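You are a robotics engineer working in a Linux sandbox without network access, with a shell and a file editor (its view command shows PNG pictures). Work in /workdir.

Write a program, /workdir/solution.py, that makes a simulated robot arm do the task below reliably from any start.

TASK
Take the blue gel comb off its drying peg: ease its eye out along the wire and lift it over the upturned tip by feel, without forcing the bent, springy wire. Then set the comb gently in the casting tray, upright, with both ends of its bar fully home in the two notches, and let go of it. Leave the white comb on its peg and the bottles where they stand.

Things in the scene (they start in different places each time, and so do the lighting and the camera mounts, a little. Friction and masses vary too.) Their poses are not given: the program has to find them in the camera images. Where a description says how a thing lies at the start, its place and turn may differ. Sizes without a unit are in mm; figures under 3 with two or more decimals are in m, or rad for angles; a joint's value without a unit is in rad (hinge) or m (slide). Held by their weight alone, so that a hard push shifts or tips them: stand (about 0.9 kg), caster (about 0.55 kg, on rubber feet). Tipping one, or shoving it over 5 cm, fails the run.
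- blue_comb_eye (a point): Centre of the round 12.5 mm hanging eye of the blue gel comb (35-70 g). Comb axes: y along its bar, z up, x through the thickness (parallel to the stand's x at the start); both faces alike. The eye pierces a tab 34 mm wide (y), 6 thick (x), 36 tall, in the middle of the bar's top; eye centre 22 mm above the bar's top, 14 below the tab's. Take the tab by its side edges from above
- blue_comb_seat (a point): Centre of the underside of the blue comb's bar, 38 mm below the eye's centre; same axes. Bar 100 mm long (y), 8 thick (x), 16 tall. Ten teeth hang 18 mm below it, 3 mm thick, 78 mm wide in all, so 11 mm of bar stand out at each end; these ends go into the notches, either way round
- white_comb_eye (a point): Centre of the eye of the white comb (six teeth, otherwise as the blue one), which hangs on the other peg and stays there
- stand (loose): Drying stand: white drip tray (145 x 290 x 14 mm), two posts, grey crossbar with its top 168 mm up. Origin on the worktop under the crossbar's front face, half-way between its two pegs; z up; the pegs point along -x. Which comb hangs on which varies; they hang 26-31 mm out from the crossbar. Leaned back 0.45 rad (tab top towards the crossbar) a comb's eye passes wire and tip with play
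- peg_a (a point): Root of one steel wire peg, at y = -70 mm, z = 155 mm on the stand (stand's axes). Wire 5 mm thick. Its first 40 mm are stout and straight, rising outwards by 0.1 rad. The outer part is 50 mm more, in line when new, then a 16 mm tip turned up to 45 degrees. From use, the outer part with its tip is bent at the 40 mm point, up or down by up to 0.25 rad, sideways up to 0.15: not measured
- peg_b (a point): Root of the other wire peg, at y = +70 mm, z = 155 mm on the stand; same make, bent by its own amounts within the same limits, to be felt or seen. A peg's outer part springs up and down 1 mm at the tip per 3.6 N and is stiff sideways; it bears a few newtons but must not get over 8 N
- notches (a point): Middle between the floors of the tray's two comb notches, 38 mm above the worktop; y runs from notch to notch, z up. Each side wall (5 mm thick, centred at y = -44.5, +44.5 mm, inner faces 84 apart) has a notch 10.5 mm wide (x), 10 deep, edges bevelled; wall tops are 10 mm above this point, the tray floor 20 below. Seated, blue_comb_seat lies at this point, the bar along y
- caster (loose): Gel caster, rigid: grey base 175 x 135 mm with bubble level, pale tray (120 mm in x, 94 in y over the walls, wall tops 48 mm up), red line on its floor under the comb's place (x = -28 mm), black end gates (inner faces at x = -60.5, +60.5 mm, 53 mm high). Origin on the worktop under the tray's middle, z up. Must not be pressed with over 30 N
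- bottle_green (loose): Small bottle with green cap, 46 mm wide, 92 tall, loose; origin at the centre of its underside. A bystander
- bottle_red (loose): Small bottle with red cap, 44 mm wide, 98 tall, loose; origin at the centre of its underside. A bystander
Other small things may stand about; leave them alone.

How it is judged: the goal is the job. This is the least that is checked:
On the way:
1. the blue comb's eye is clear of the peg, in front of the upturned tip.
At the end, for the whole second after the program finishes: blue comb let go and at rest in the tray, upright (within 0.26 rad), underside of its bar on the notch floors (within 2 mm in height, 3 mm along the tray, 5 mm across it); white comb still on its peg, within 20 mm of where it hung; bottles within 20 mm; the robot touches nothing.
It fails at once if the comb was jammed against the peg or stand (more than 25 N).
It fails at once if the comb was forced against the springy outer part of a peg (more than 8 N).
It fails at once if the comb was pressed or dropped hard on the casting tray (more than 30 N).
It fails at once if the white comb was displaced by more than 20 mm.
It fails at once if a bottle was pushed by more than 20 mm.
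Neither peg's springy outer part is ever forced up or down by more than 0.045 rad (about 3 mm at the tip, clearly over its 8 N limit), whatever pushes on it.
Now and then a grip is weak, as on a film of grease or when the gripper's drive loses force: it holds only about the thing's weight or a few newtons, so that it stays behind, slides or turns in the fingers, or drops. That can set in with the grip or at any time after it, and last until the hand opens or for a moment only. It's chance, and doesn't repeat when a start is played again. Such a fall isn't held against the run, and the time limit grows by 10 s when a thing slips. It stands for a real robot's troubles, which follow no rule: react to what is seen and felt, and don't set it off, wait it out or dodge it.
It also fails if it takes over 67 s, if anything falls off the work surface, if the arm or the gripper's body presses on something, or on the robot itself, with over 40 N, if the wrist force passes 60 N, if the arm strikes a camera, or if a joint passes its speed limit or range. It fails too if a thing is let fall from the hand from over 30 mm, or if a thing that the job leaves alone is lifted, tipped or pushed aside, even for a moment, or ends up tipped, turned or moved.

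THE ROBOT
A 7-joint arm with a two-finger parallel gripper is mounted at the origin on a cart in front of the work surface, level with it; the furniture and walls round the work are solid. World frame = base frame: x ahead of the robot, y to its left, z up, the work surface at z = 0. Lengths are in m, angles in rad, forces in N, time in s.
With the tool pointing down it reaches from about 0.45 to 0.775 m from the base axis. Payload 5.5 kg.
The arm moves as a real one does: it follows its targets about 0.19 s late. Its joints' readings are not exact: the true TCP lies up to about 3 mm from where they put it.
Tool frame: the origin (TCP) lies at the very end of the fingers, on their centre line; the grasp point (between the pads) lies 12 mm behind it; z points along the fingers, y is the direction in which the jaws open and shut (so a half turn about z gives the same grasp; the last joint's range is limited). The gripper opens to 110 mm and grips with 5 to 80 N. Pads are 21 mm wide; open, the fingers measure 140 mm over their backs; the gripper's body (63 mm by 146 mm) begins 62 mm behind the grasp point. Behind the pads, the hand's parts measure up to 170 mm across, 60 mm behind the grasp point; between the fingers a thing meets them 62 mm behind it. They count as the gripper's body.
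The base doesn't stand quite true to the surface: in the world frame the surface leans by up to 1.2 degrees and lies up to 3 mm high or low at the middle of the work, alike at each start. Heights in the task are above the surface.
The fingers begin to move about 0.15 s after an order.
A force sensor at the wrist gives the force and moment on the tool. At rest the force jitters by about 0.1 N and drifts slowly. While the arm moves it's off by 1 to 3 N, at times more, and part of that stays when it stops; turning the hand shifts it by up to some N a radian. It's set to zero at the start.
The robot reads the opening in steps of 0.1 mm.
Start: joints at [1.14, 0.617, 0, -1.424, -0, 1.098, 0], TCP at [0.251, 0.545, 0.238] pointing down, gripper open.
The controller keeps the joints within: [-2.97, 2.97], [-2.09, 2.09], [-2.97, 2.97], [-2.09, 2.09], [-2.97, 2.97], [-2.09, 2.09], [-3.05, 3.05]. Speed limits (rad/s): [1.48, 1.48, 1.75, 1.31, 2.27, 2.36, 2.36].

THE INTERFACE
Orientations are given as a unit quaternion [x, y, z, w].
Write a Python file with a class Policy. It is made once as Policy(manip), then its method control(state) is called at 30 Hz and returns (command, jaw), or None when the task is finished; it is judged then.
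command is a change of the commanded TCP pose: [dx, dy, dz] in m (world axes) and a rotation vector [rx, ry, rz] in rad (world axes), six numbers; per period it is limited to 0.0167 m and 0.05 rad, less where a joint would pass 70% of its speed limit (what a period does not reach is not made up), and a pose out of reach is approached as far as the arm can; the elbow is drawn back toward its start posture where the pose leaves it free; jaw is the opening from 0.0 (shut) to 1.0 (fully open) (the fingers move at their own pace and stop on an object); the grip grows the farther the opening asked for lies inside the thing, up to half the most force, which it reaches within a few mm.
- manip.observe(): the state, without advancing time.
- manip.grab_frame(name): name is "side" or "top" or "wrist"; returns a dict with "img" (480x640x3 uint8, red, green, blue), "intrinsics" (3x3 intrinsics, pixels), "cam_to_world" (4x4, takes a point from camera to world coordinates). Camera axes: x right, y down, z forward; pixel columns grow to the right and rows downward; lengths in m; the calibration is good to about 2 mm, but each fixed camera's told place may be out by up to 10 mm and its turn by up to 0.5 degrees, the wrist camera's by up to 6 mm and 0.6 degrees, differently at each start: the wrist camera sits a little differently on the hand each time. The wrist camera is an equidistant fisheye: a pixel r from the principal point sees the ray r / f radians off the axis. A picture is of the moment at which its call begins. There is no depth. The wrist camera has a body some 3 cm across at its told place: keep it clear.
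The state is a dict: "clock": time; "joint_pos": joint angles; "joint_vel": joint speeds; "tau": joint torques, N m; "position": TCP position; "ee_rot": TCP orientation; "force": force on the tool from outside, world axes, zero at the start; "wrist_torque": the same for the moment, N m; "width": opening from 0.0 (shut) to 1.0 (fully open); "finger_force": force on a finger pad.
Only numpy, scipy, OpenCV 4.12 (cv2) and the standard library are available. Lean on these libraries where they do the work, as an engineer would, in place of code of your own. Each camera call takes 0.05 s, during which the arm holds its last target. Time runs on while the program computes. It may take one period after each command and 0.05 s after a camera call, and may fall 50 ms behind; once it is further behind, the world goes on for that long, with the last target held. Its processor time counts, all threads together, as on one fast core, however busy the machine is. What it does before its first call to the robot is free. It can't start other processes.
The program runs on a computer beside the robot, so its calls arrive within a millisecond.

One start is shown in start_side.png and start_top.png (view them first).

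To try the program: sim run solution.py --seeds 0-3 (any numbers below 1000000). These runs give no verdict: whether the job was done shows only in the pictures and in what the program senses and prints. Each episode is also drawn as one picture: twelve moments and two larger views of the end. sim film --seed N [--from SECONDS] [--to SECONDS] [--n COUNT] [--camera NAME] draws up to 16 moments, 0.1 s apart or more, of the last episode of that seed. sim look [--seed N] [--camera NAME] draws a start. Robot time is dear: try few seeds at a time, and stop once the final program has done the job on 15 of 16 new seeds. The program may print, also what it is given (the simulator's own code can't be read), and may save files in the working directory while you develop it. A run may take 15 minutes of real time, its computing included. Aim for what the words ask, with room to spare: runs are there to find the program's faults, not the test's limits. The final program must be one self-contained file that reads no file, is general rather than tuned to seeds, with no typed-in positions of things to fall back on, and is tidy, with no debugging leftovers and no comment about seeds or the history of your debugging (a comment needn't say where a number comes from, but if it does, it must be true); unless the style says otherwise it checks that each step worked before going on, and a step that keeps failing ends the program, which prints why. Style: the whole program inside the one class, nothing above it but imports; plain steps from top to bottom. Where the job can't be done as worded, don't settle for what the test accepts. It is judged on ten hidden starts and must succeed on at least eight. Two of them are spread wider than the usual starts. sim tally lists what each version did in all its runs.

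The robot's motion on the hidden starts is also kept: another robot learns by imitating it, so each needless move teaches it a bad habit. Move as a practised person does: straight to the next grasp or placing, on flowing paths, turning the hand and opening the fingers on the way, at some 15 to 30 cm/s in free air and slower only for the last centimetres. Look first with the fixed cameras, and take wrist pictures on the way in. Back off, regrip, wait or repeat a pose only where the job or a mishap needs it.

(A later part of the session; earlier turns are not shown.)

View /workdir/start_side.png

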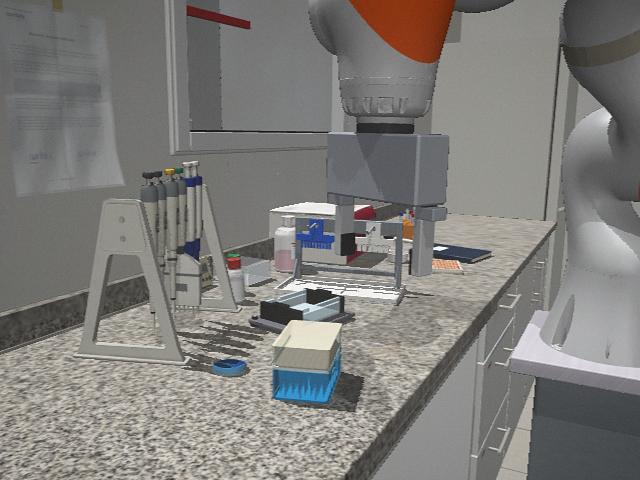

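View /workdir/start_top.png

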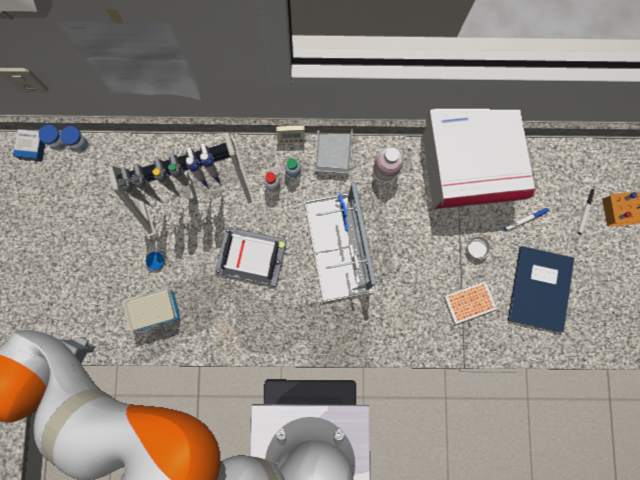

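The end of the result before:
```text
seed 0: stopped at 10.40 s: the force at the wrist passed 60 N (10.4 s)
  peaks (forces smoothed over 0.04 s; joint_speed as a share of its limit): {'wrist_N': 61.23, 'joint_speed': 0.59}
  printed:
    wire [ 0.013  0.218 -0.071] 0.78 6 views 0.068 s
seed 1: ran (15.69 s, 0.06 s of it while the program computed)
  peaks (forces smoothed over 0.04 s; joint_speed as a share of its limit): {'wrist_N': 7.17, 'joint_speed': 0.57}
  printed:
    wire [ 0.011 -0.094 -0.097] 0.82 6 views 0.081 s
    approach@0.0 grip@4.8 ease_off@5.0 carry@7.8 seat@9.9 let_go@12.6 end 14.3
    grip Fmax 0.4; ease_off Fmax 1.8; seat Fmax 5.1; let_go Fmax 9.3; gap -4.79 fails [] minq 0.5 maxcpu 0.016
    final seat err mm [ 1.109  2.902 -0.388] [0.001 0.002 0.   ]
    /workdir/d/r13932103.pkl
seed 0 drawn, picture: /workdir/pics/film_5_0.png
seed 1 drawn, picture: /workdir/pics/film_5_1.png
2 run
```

View /workdir/pics/film_5_0.png

```bash
cd /workdir; cat > a.py <<'E'
import pickle,sys,cv2,numpy as np
from scipy.spatial.transform import Rotation as Ro
np.set_printoptions(precision=3,suppress=True,linewidth=200)
D=pickle.load(open(sys.argv[1],'rb'))
for a in D['sees']: print(a[7],*a[:5],(a[6][:3,3]*1000).round(1),(Ro.from_matrix(a[6][:3,:3])*(Ro.from_rotvec([np.pi,0,0]) if a[2]=='held' else Ro.identity())).as_euler('xyz'))
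if len(sys.argv)>2:
  t0,t1,k=map(float,sys.argv[2].split(','))
  for ph,st,T,z in D['log'][::int(k)]:
    if t0<=st['clock']<=t1: print(ph,round(st['clock'],2),(st['position']*1000).round(1),((T[:3,3]-st['position'])*1000).round(1),(st['force']-z).round(1),round(st['width']*110,1),round(st['finger_force'],1))
ims=[]
for i,(n,ph,st,f) in enumerate(D['frames']):
    if n=='wrist':
        im=cv2.resize(f['img'][:,:,::-1],None,fx=.5,fy=.5,interpolation=cv2.INTER_AREA);cv2.putText(im,f"{i} {ph} {st['clock']:.1f}",(3,15),0,.5,(0,255,255));ims.append(im)
ims=ims[-48:]
while len(ims)%6: ims.append(ims[0]*0)
cv2.imwrite('m.png',np.vstack([np.hstack(ims[k:k+6]) for k in range(0,len(ims),6)]))
E
python3 a.py d/r13932103.pkl 4.6,14,3
```

View /workdir/m.png

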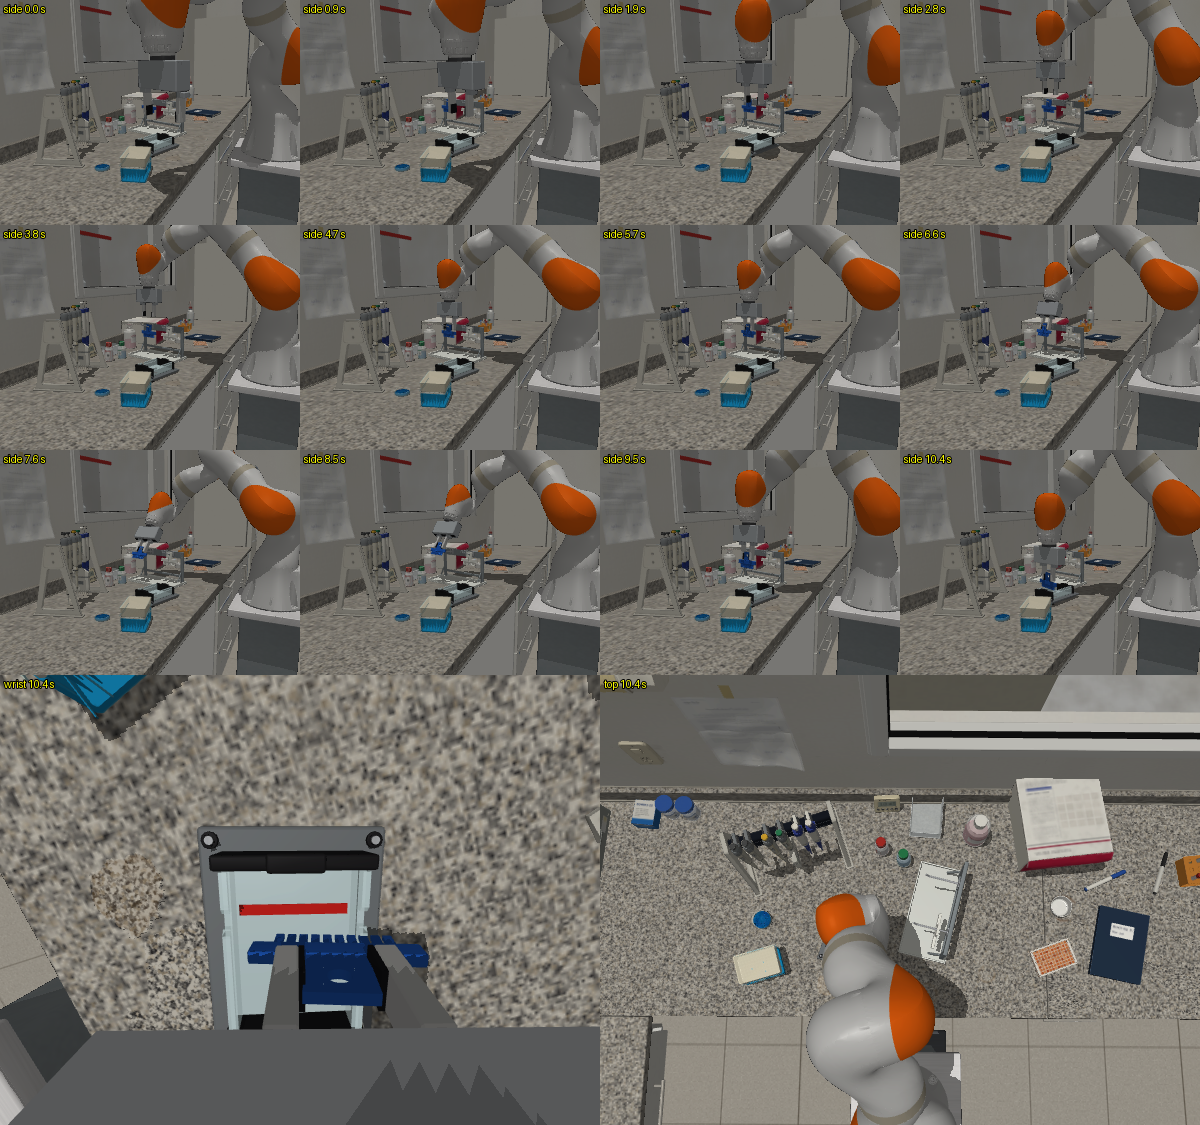

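```text
1 0.05  pads True 0.53 [ -74.2   13.4 -136.2] [-0.285  0.003 -1.57 ]
2 1.6 approach line True 0.85 [532.3 234.9  19. ] [ 0.     0.002 -1.416]
2 1.6 approach pads True 0.5 [ -74.2   13.4 -136.3] [-0.285  0.002 -1.57 ]
3 1.82 approach line True 0.83 [532.8 233.1  17.3] [ 0.002 -0.001 -1.418]
3 1.82 approach pads True 0.53 [ -74.    13.3 -136.3] [-0.284  0.003 -1.567]
4 2.03 approach line True 0.83 [532.7 233.   17.7] [ 0.004 -0.001 -1.418]
4 2.03 approach pads True 0.53 [ -74.    13.3 -136.2] [-0.284  0.003 -1.567]
5 2.25 approach line True 0.83 [532.6 233.   17.7] [ 0.004 -0.001 -1.418]
5 2.25 approach pads True 0.53 [ -74.    13.3 -136.3] [-0.284  0.003 -1.566]
6 2.47 approach line True 0.85 [532.6 233.   17.7] [ 0.006 -0.    -1.418]
6 2.47 approach pads True 0.5 [ -73.9   13.3 -136.3] [-0.284  0.004 -1.566]
7 3.12 approach comb True 0.85 [506.3 -99.3 149.3] [ 0.005  0.05  -1.35 ]
8 3.33 approach comb True 0.79 [506.3 -99.2 149.5] [ 0.004  0.056 -1.35 ]
9 3.55 approach comb True 0.78 [506.4 -99.1 149.6] [ 0.005  0.057 -1.35 ]
10 3.77 approach comb True 0.77 [506.3 -99.1 149.6] [ 0.004  0.057 -1.35 ]
11 3.98 approach comb True 0.79 [506.3 -99.1 149.7] [ 0.004  0.058 -1.35 ]
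12 4.2 approach comb True 0.79 [506.2 -99.  149.9] [ 0.005  0.058 -1.35 ]
13 5.01 grip held True 0.7 [ -0.3   0.  -17.1] [ 0.002  0.004 -0.001]
14 5.39 ease_off held True 0.7 [ -0.3   0.  -17.1] [ 0.002  0.005 -0.001]
15 5.78 ease_off held True 0.66 [ -0.3   0.1 -16.9] [ 0.003  0.006 -0.002]
16 6.16 ease_off held True 0.58 [ -0.3   0.2 -17.1] [ 0.006  0.006 -0.002]
17 6.51 ease_off held True 0.62 [ -0.3   0.1 -17.1] [ 0.005  0.006 -0.002]
18 6.89 ease_off held True 0.58 [ -0.3   0.2 -17.1] [ 0.007  0.005 -0.003]
19 7.28 ease_off held True 0.61 [ -0.3   0.2 -17. ] [ 0.006  0.006 -0.002]
20 7.66 ease_off held True 0.75 [ -0.3   0.  -17. ] [ 0.002  0.008 -0.001]
21 8.01 carry held True 0.81 [ -0.3   0.  -17.1] [ 0.002  0.007 -0.001]
22 8.22 carry held True 0.79 [ -0.2   0.2 -16.5] [ 0.007  0.04  -0.002]
22 8.22 carry line True 0.92 [527.2 232.3  16.9] [ 0.005  0.003 -1.419]
23 8.44 carry held True 0.77 [ -0.    0.1 -16.3] [0.004 0.06  0.001]
23 8.44 carry line True 0.88 [526.9 232.8  16.1] [ 0.004  0.007 -1.418]
24 8.66 carry held True 0.82 [ -0.2   0.1 -16.4] [ 0.006  0.062 -0.   ]
24 8.66 carry line True 0.9 [526.7 232.8  16.2] [ 0.003  0.008 -1.418]
25 8.88 carry held True 0.68 [ -0.2   0.  -16.4] [0.003 0.061 0.   ]
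25 8.88 carry line True 0.88 [526.5 232.7  16.5] [ 0.003  0.007 -1.417]
26 9.09 carry held True 0.66 [ -0.1   0.1 -16.2] [ 0.005  0.061 -0.002]
26 9.09 carry line True 0.9 [524.8 232.5  17. ] [ 0.003  0.003 -1.414]
27 9.31 carry held True 0.74 [ -0.2   0.3 -16.2] [ 0.009  0.061 -0.008]
27 9.31 carry line True 0.97 [523.8 232.4  17.1] [ 0.002  0.002 -1.411]
28 9.53 carry held True 0.66 [ -0.4   0.2 -16.3] [ 0.005  0.061 -0.01 ]
28 9.53 carry line True 1.0 [523.7 232.4  17.2] [ 0.002  0.003 -1.411]
29 14.34 let_go comb True 0.74 [526.7 231.5  74.8] [ 0.003  0.005 -1.41 ]
approach 4.65 [506.1 -98.  134.7] [ 0.  -0.  -1.8] [0.9 0.3 0. ] 56.0 0.0
grip 4.75 [506.1 -98.  133.6] [ 0.  -0.  -0.7] [-0.   0.2  0.1] 56.0 0.0
grip 4.91 [506.1 -98.  133.1] [-0.   0.  -0.2] [-0.2 -0.   0.1] 55.5 0.0
ease_off 5.01 [506.1 -98.  133. ] [-0.  -0.  -0.1] [-0.3 -0.   0.6] 33.4 40.0
ease_off 5.16 [506.1 -98.  132.9] [-0.3  1.1  0.9] [ 0.  -0.5  0.5] 33.4 40.0
ease_off 5.26 [506.  -97.7 133.2] [-0.5  2.3  1.8] [-0.2  0.2 -0.9] 33.4 40.0
ease_off 5.36 [505.8 -96.7 133.9] [-0.8  3.8  2.4] [-0.2 -0.6 -0.6] 33.4 40.0
ease_off 5.51 [505.3 -94.4 135.4] [-1.5  6.6  2.2] [-0.1 -0.3 -0.5] 33.4 40.0
ease_off 5.61 [504.7 -91.9 136.4] [-2.   7.7  1.4] [-0.3  0.2 -0.8] 33.4 40.0
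ease_off 5.71 [503.8 -88.4 137.1] [-2.3  7.9  0.7] [-0.5 -0.3 -1.6] 33.4 40.0
ease_off 5.86 [502.3 -83.1 137.6] [-2.5  8.1  0.3] [-0.1 -0.3 -0.6] 33.4 40.0
ease_off 5.96 [501.3 -79.9 137.7] [-2.7  8.7  0.3] [-0.8 -0.3 -1.2] 33.4 40.0
ease_off 6.06 [500.  -76.  137.8] [-2.6  8.4  0.3] [ 0.2 -0.7 -0. ] 33.4 40.0
ease_off 6.16 [498.7 -72.1 137.9] [-2.6  8.3  0.4] [ 0.4  0.  -1.1] 33.4 40.0
ease_off 6.31 [497.1 -67.  138. ] [-2.7  8.8  0.4] [ 0.1 -0.5 -1. ] 33.4 40.0
ease_off 6.41 [495.8 -63.1 138.1] [-2.6  8.5  0.4] [ 0.1  0.2 -0.1] 33.7 11.7
ease_off 6.51 [494.6 -59.1 138.2] [-2.5  8.2  0.4] [ 0.2 -0.8 -0.9] 33.7 11.4
ease_off 6.66 [493.  -54.1 138.4] [-2.7  8.6  0.4] [-0.3 -1.1 -0.9] 33.7 11.4
ease_off 6.76 [491.7 -50.2 138.5] [-2.6  8.3  0.4] [ 0.1 -0.7 -0.4] 33.7 11.4
ease_off 6.86 [490.5 -46.4 138.7] [-2.5  7.9  0.3] [ 0.2  0.3 -1.1] 33.7 11.4
ease_off 7.01 [488.9 -41.3 138.8] [-2.4  7.4  1.3] [-0.4 -0.6 -1.1] 33.7 11.4
ease_off 7.11 [487.9 -38.1 139.2] [-2.2  6.8  3.1] [-0.4  0.5 -0.8] 33.7 11.4
ease_off 7.21 [486.8 -34.9 140.4] [-2.   6.1  4.1] [-0.5 -0.5 -1.5] 33.7 11.4
ease_off 7.36 [485.4 -30.7 143.1] [-1.9  5.7  4.6] [-1.  -0.3 -0.3] 33.7 11.4
ease_off 7.46 [484.7 -28.5 144.9] [-2.   6.   5.1] [ 0.2 -0.8 -0.5] 33.7 11.4
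ease_off 7.56 [483.8 -25.7 147.2] [-1.9  5.8  5. ] [-0.4 -0.7 -1.1] 33.7 11.4
ease_off 7.66 [482.9 -23.  149.5] [-1.9  5.7  4.9] [-0.7 -1.1 -0.5] 33.7 11.4
carry 7.81 [481.8 -19.5 152.6] [-1.9  6.5  5.3] [-0.2 -0.5 -0.7] 33.7 11.4
carry 7.91 [480.9 -16.7 154.9] [-0.1 12.8  5.7] [-0.4 -1.1 -0.6] 33.7 11.4
carry 8.01 [480.6 -12.  157.4] [ 2.8 23.8  6.2] [-1.1 -1.2 -0.4] 33.7 11.4
carry 8.16 [482.    0.8 161.1] [ 8.  44.   6.7] [ 0.2 -4.1 -1.7] 33.7 11.4
carry 8.31 [487.3  28.3 165.2] [ 8.1 46.1  4.6] [-1.   3.6  0.3] 33.7 11.4
carry 8.41 [491.   47.5 167.4] [11.2 63.7  3.2] [ 0.8 -3.6  0.2] 33.7 11.4
carry 8.56 [498.3  85.7 169.4] [10.9 61.9 -1. ] [-0.7  1.1 -1.1] 33.7 11.4
carry 8.66 [503.3 111.1 169.4] [12.6 70.3 -6.7] [-1.9 -1.5 -1.2] 33.7 11.4
carry 8.81 [511.3 152.4 166.1] [ 10.9  59.8 -14.4] [ 0.5 -1.8 -0. ] 33.7 11.4
carry 8.96 [518.8 190.4 157.1] [  6.9  39.9 -19.2] [-0.3  3.3 -1.3] 33.7 11.4
carry 9.06 [522.1 208.2 150. ] [  4.1  24.9 -22. ] [ 1.6 -0.1 -0.7] 33.7 11.4
carry 9.21 [524.8 225.1 135.9] [  0.2   7.9 -22.8] [0.2 1.3 0.1] 33.7 11.4
carry 9.31 [525.2 229.1 126.4] [ -0.6   3.9 -23. ] [ 0.3  0.7 -0.7] 33.7 11.4
carry 9.46 [524.7 231.  112. ] [ -0.7   2.  -21.8] [-0.6  0.6 -0. ] 33.7 11.4
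carry 9.61 [524.1 231.3  97.4] [ -0.3   1.6 -17.5] [-0.8  0.2 -1.6] 33.7 11.4
carry 9.71 [523.9 231.4  89.9] [ -0.2   1.5 -14.6] [0.1 0.2 0.2] 33.7 11.4
carry 9.81 [523.6 231.4  82.6] [ 0.1  1.5 -9.6] [ 0.4 -0.8 -0.2] 33.7 11.4
seat 9.91 [523.4 231.4  77.5] [ 0.2  1.5 -4.6] [-0.2  0.1 -0.4] 33.7 11.4
seat 10.01 [523.4 231.3  74.7] [ 0.3  1.6 -3.5] [0.1 0.  0.2] 33.7 11.4
seat 10.11 [523.4 231.3  73. ] [ 0.3  1.6 -3.4] [-0.3  0.1  0.5] 33.7 11.4
seat 10.21 [523.4 231.3  71.4] [ 0.3  1.6 -3.2] [-0.1 -0.   0.5] 33.7 11.4
seat 10.31 [523.4 231.3  69.9] [ 0.3  1.6 -3. ] [ 0.1 -0.2  0. ] 33.7 11.4
seat 10.41 [523.4 231.3  68.4] [ 0.3  1.6 -2.7] [-0.3  0.   0.1] 33.7 11.4
seat 10.51 [523.4 231.3  67.1] [ 0.3  1.6 -2.4] [ 0.2 -0.1  0.1] 33.7 11.4
seat 10.61 [523.4 231.4  65.9] [ 0.3  1.6 -2.2] [ 0.1  0.2 -0.2] 33.7 11.4
seat 10.71 [523.4 231.4  64.9] [ 0.3  1.5 -2. ] [-0.3  0.1  0.3] 33.7 11.4
seat 10.81 [523.4 231.4  63.9] [ 0.3  1.6 -1.8] [-0.6  0.4 -0. ] 33.7 11.4
seat 10.91 [523.4 231.4  63. ] [ 0.3  1.5 -1.6] [-0.1  0.5  0.3] 33.7 11.4
seat 11.01 [523.4 231.4  62.3] [ 0.3  1.5 -1.4] [-0.5  0.2 -0.1] 33.7 11.4
seat 11.11 [523.4 231.4  61.5] [ 0.3  1.5 -1.3] [-0.4  0.4  0.2] 33.7 11.4
seat 11.21 [523.4 231.4  60.9] [ 0.3  1.5 -1.2] [-0.4  0.2  0.3] 33.7 11.4
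seat 11.31 [523.4 231.4  60.3] [ 0.3  1.5 -1.1] [-0.5  0.4  0.1] 33.7 11.4
seat 11.41 [523.4 231.4  59.8] [ 0.3  1.5 -1. ] [-0.1  0.2 -0.3] 33.7 11.4
seat 11.51 [523.4 231.4  59.3] [ 0.3  1.5 -1. ] [-0.1 -0.  -0.1] 33.7 11.4
seat 11.61 [523.4 231.4  58.8] [ 0.3  1.5 -1.1] [-1.1  0.   1.7] 33.7 11.4
seat 11.71 [523.4 231.4  58.3] [ 0.3  1.5 -1.1] [-0.8 -0.2  1.6] 33.7 11.4
seat 11.81 [523.4 231.4  57.8] [ 0.3  1.5 -1.1] [-0.9  0.1  1.6] 33.7 11.4
seat 11.91 [523.4 231.4  57.3] [ 0.3  1.5 -1.1] [-0.8  0.1  1.9] 33.7 11.4
seat 12.01 [523.4 231.4  56.8] [ 0.3  1.5 -1.1] [-0.5 -0.4  1.7] 33.7 11.4
seat 12.11 [523.4 231.4  56.3] [ 0.3  1.5 -1.1] [-0.8 -0.1  1.5] 33.7 11.4
seat 12.21 [523.4 231.4  55.8] [ 0.3  1.5 -1.1] [-0.8  0.2  2. ] 33.7 11.4
seat 12.31 [523.4 231.4  55.3] [ 0.3  1.5 -1.1] [-0.7  0.1  1.9] 33.7 11.4
seat 12.41 [523.4 231.4  54.8] [ 0.3  1.5 -1.1] [-1.  -0.2  2.1] 33.7 11.4
seat 12.51 [523.4 231.4  54.3] [ 0.3  1.5 -1.1] [-1.3  0.   2.9] 33.7 11.7
let_go 12.61 [523.5 231.4  53.9] [-0.1  0.   0.2] [-0.9  0.4  7.4] 33.8 12.1
let_go 12.71 [523.5 230.8  54. ] [-0.1  0.7  0.1] [0.1 0.  4.2] 33.7 10.9
let_go 12.81 [523.  230.2  54.1] [0.4 1.1 1.6] [-6.2 -0.9  6.9] 49.5 3.1
let_go 12.91 [523.  230.   54.4] [0.5 0.9 8.3] [0.2 0.2 0. ] 55.2 0.0
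let_go 13.01 [523.1 229.7  57.2] [ 0.6  0.5 16.4] [-0.5 -0.7  0.3] 55.9 0.0
let_go 13.11 [523.2 229.3  63.6] [ 0.6  0.1 22.6] [-0.5  1.3  0.3] 56.0 0.0
let_go 13.21 [523.4 228.7  73.2] [ 0.6 -0.1 25.2] [0.3 0.4 1.2] 56.0 0.0
let_go 13.31 [523.6 227.9  84.6] [ 0.5 -0.  23.7] [0.7 1.1 0.3] 56.0 0.0
let_go 13.41 [523.8 227.2  95.9] [ 0.3  0.4 17.8] [-0.5 -0.5  0.3] 56.0 0.0
let_go 13.51 [524.  226.7 105. ] [0.2 0.9 9. ] [-0.5  0.1  1.6] 56.0 0.0
let_go 13.61 [524.  226.3 110.3] [0.2 1.2 3.7] [-0.2 -0.5  1.2] 56.0 0.0
let_go 13.71 [524.  226.2 112.6] [0.2 1.4 1.5] [-0.5  0.1  0.5] 56.0 0.0
let_go 13.81 [524.  226.1 113.4] [0.2 1.5 0.6] [-0.1 -0.   0.3] 56.0 0.0
let_go 13.91 [523.9 226.1 113.8] [0.3 1.5 0.2] [-0.2  0.1  0.4] 56.0 0.0
```

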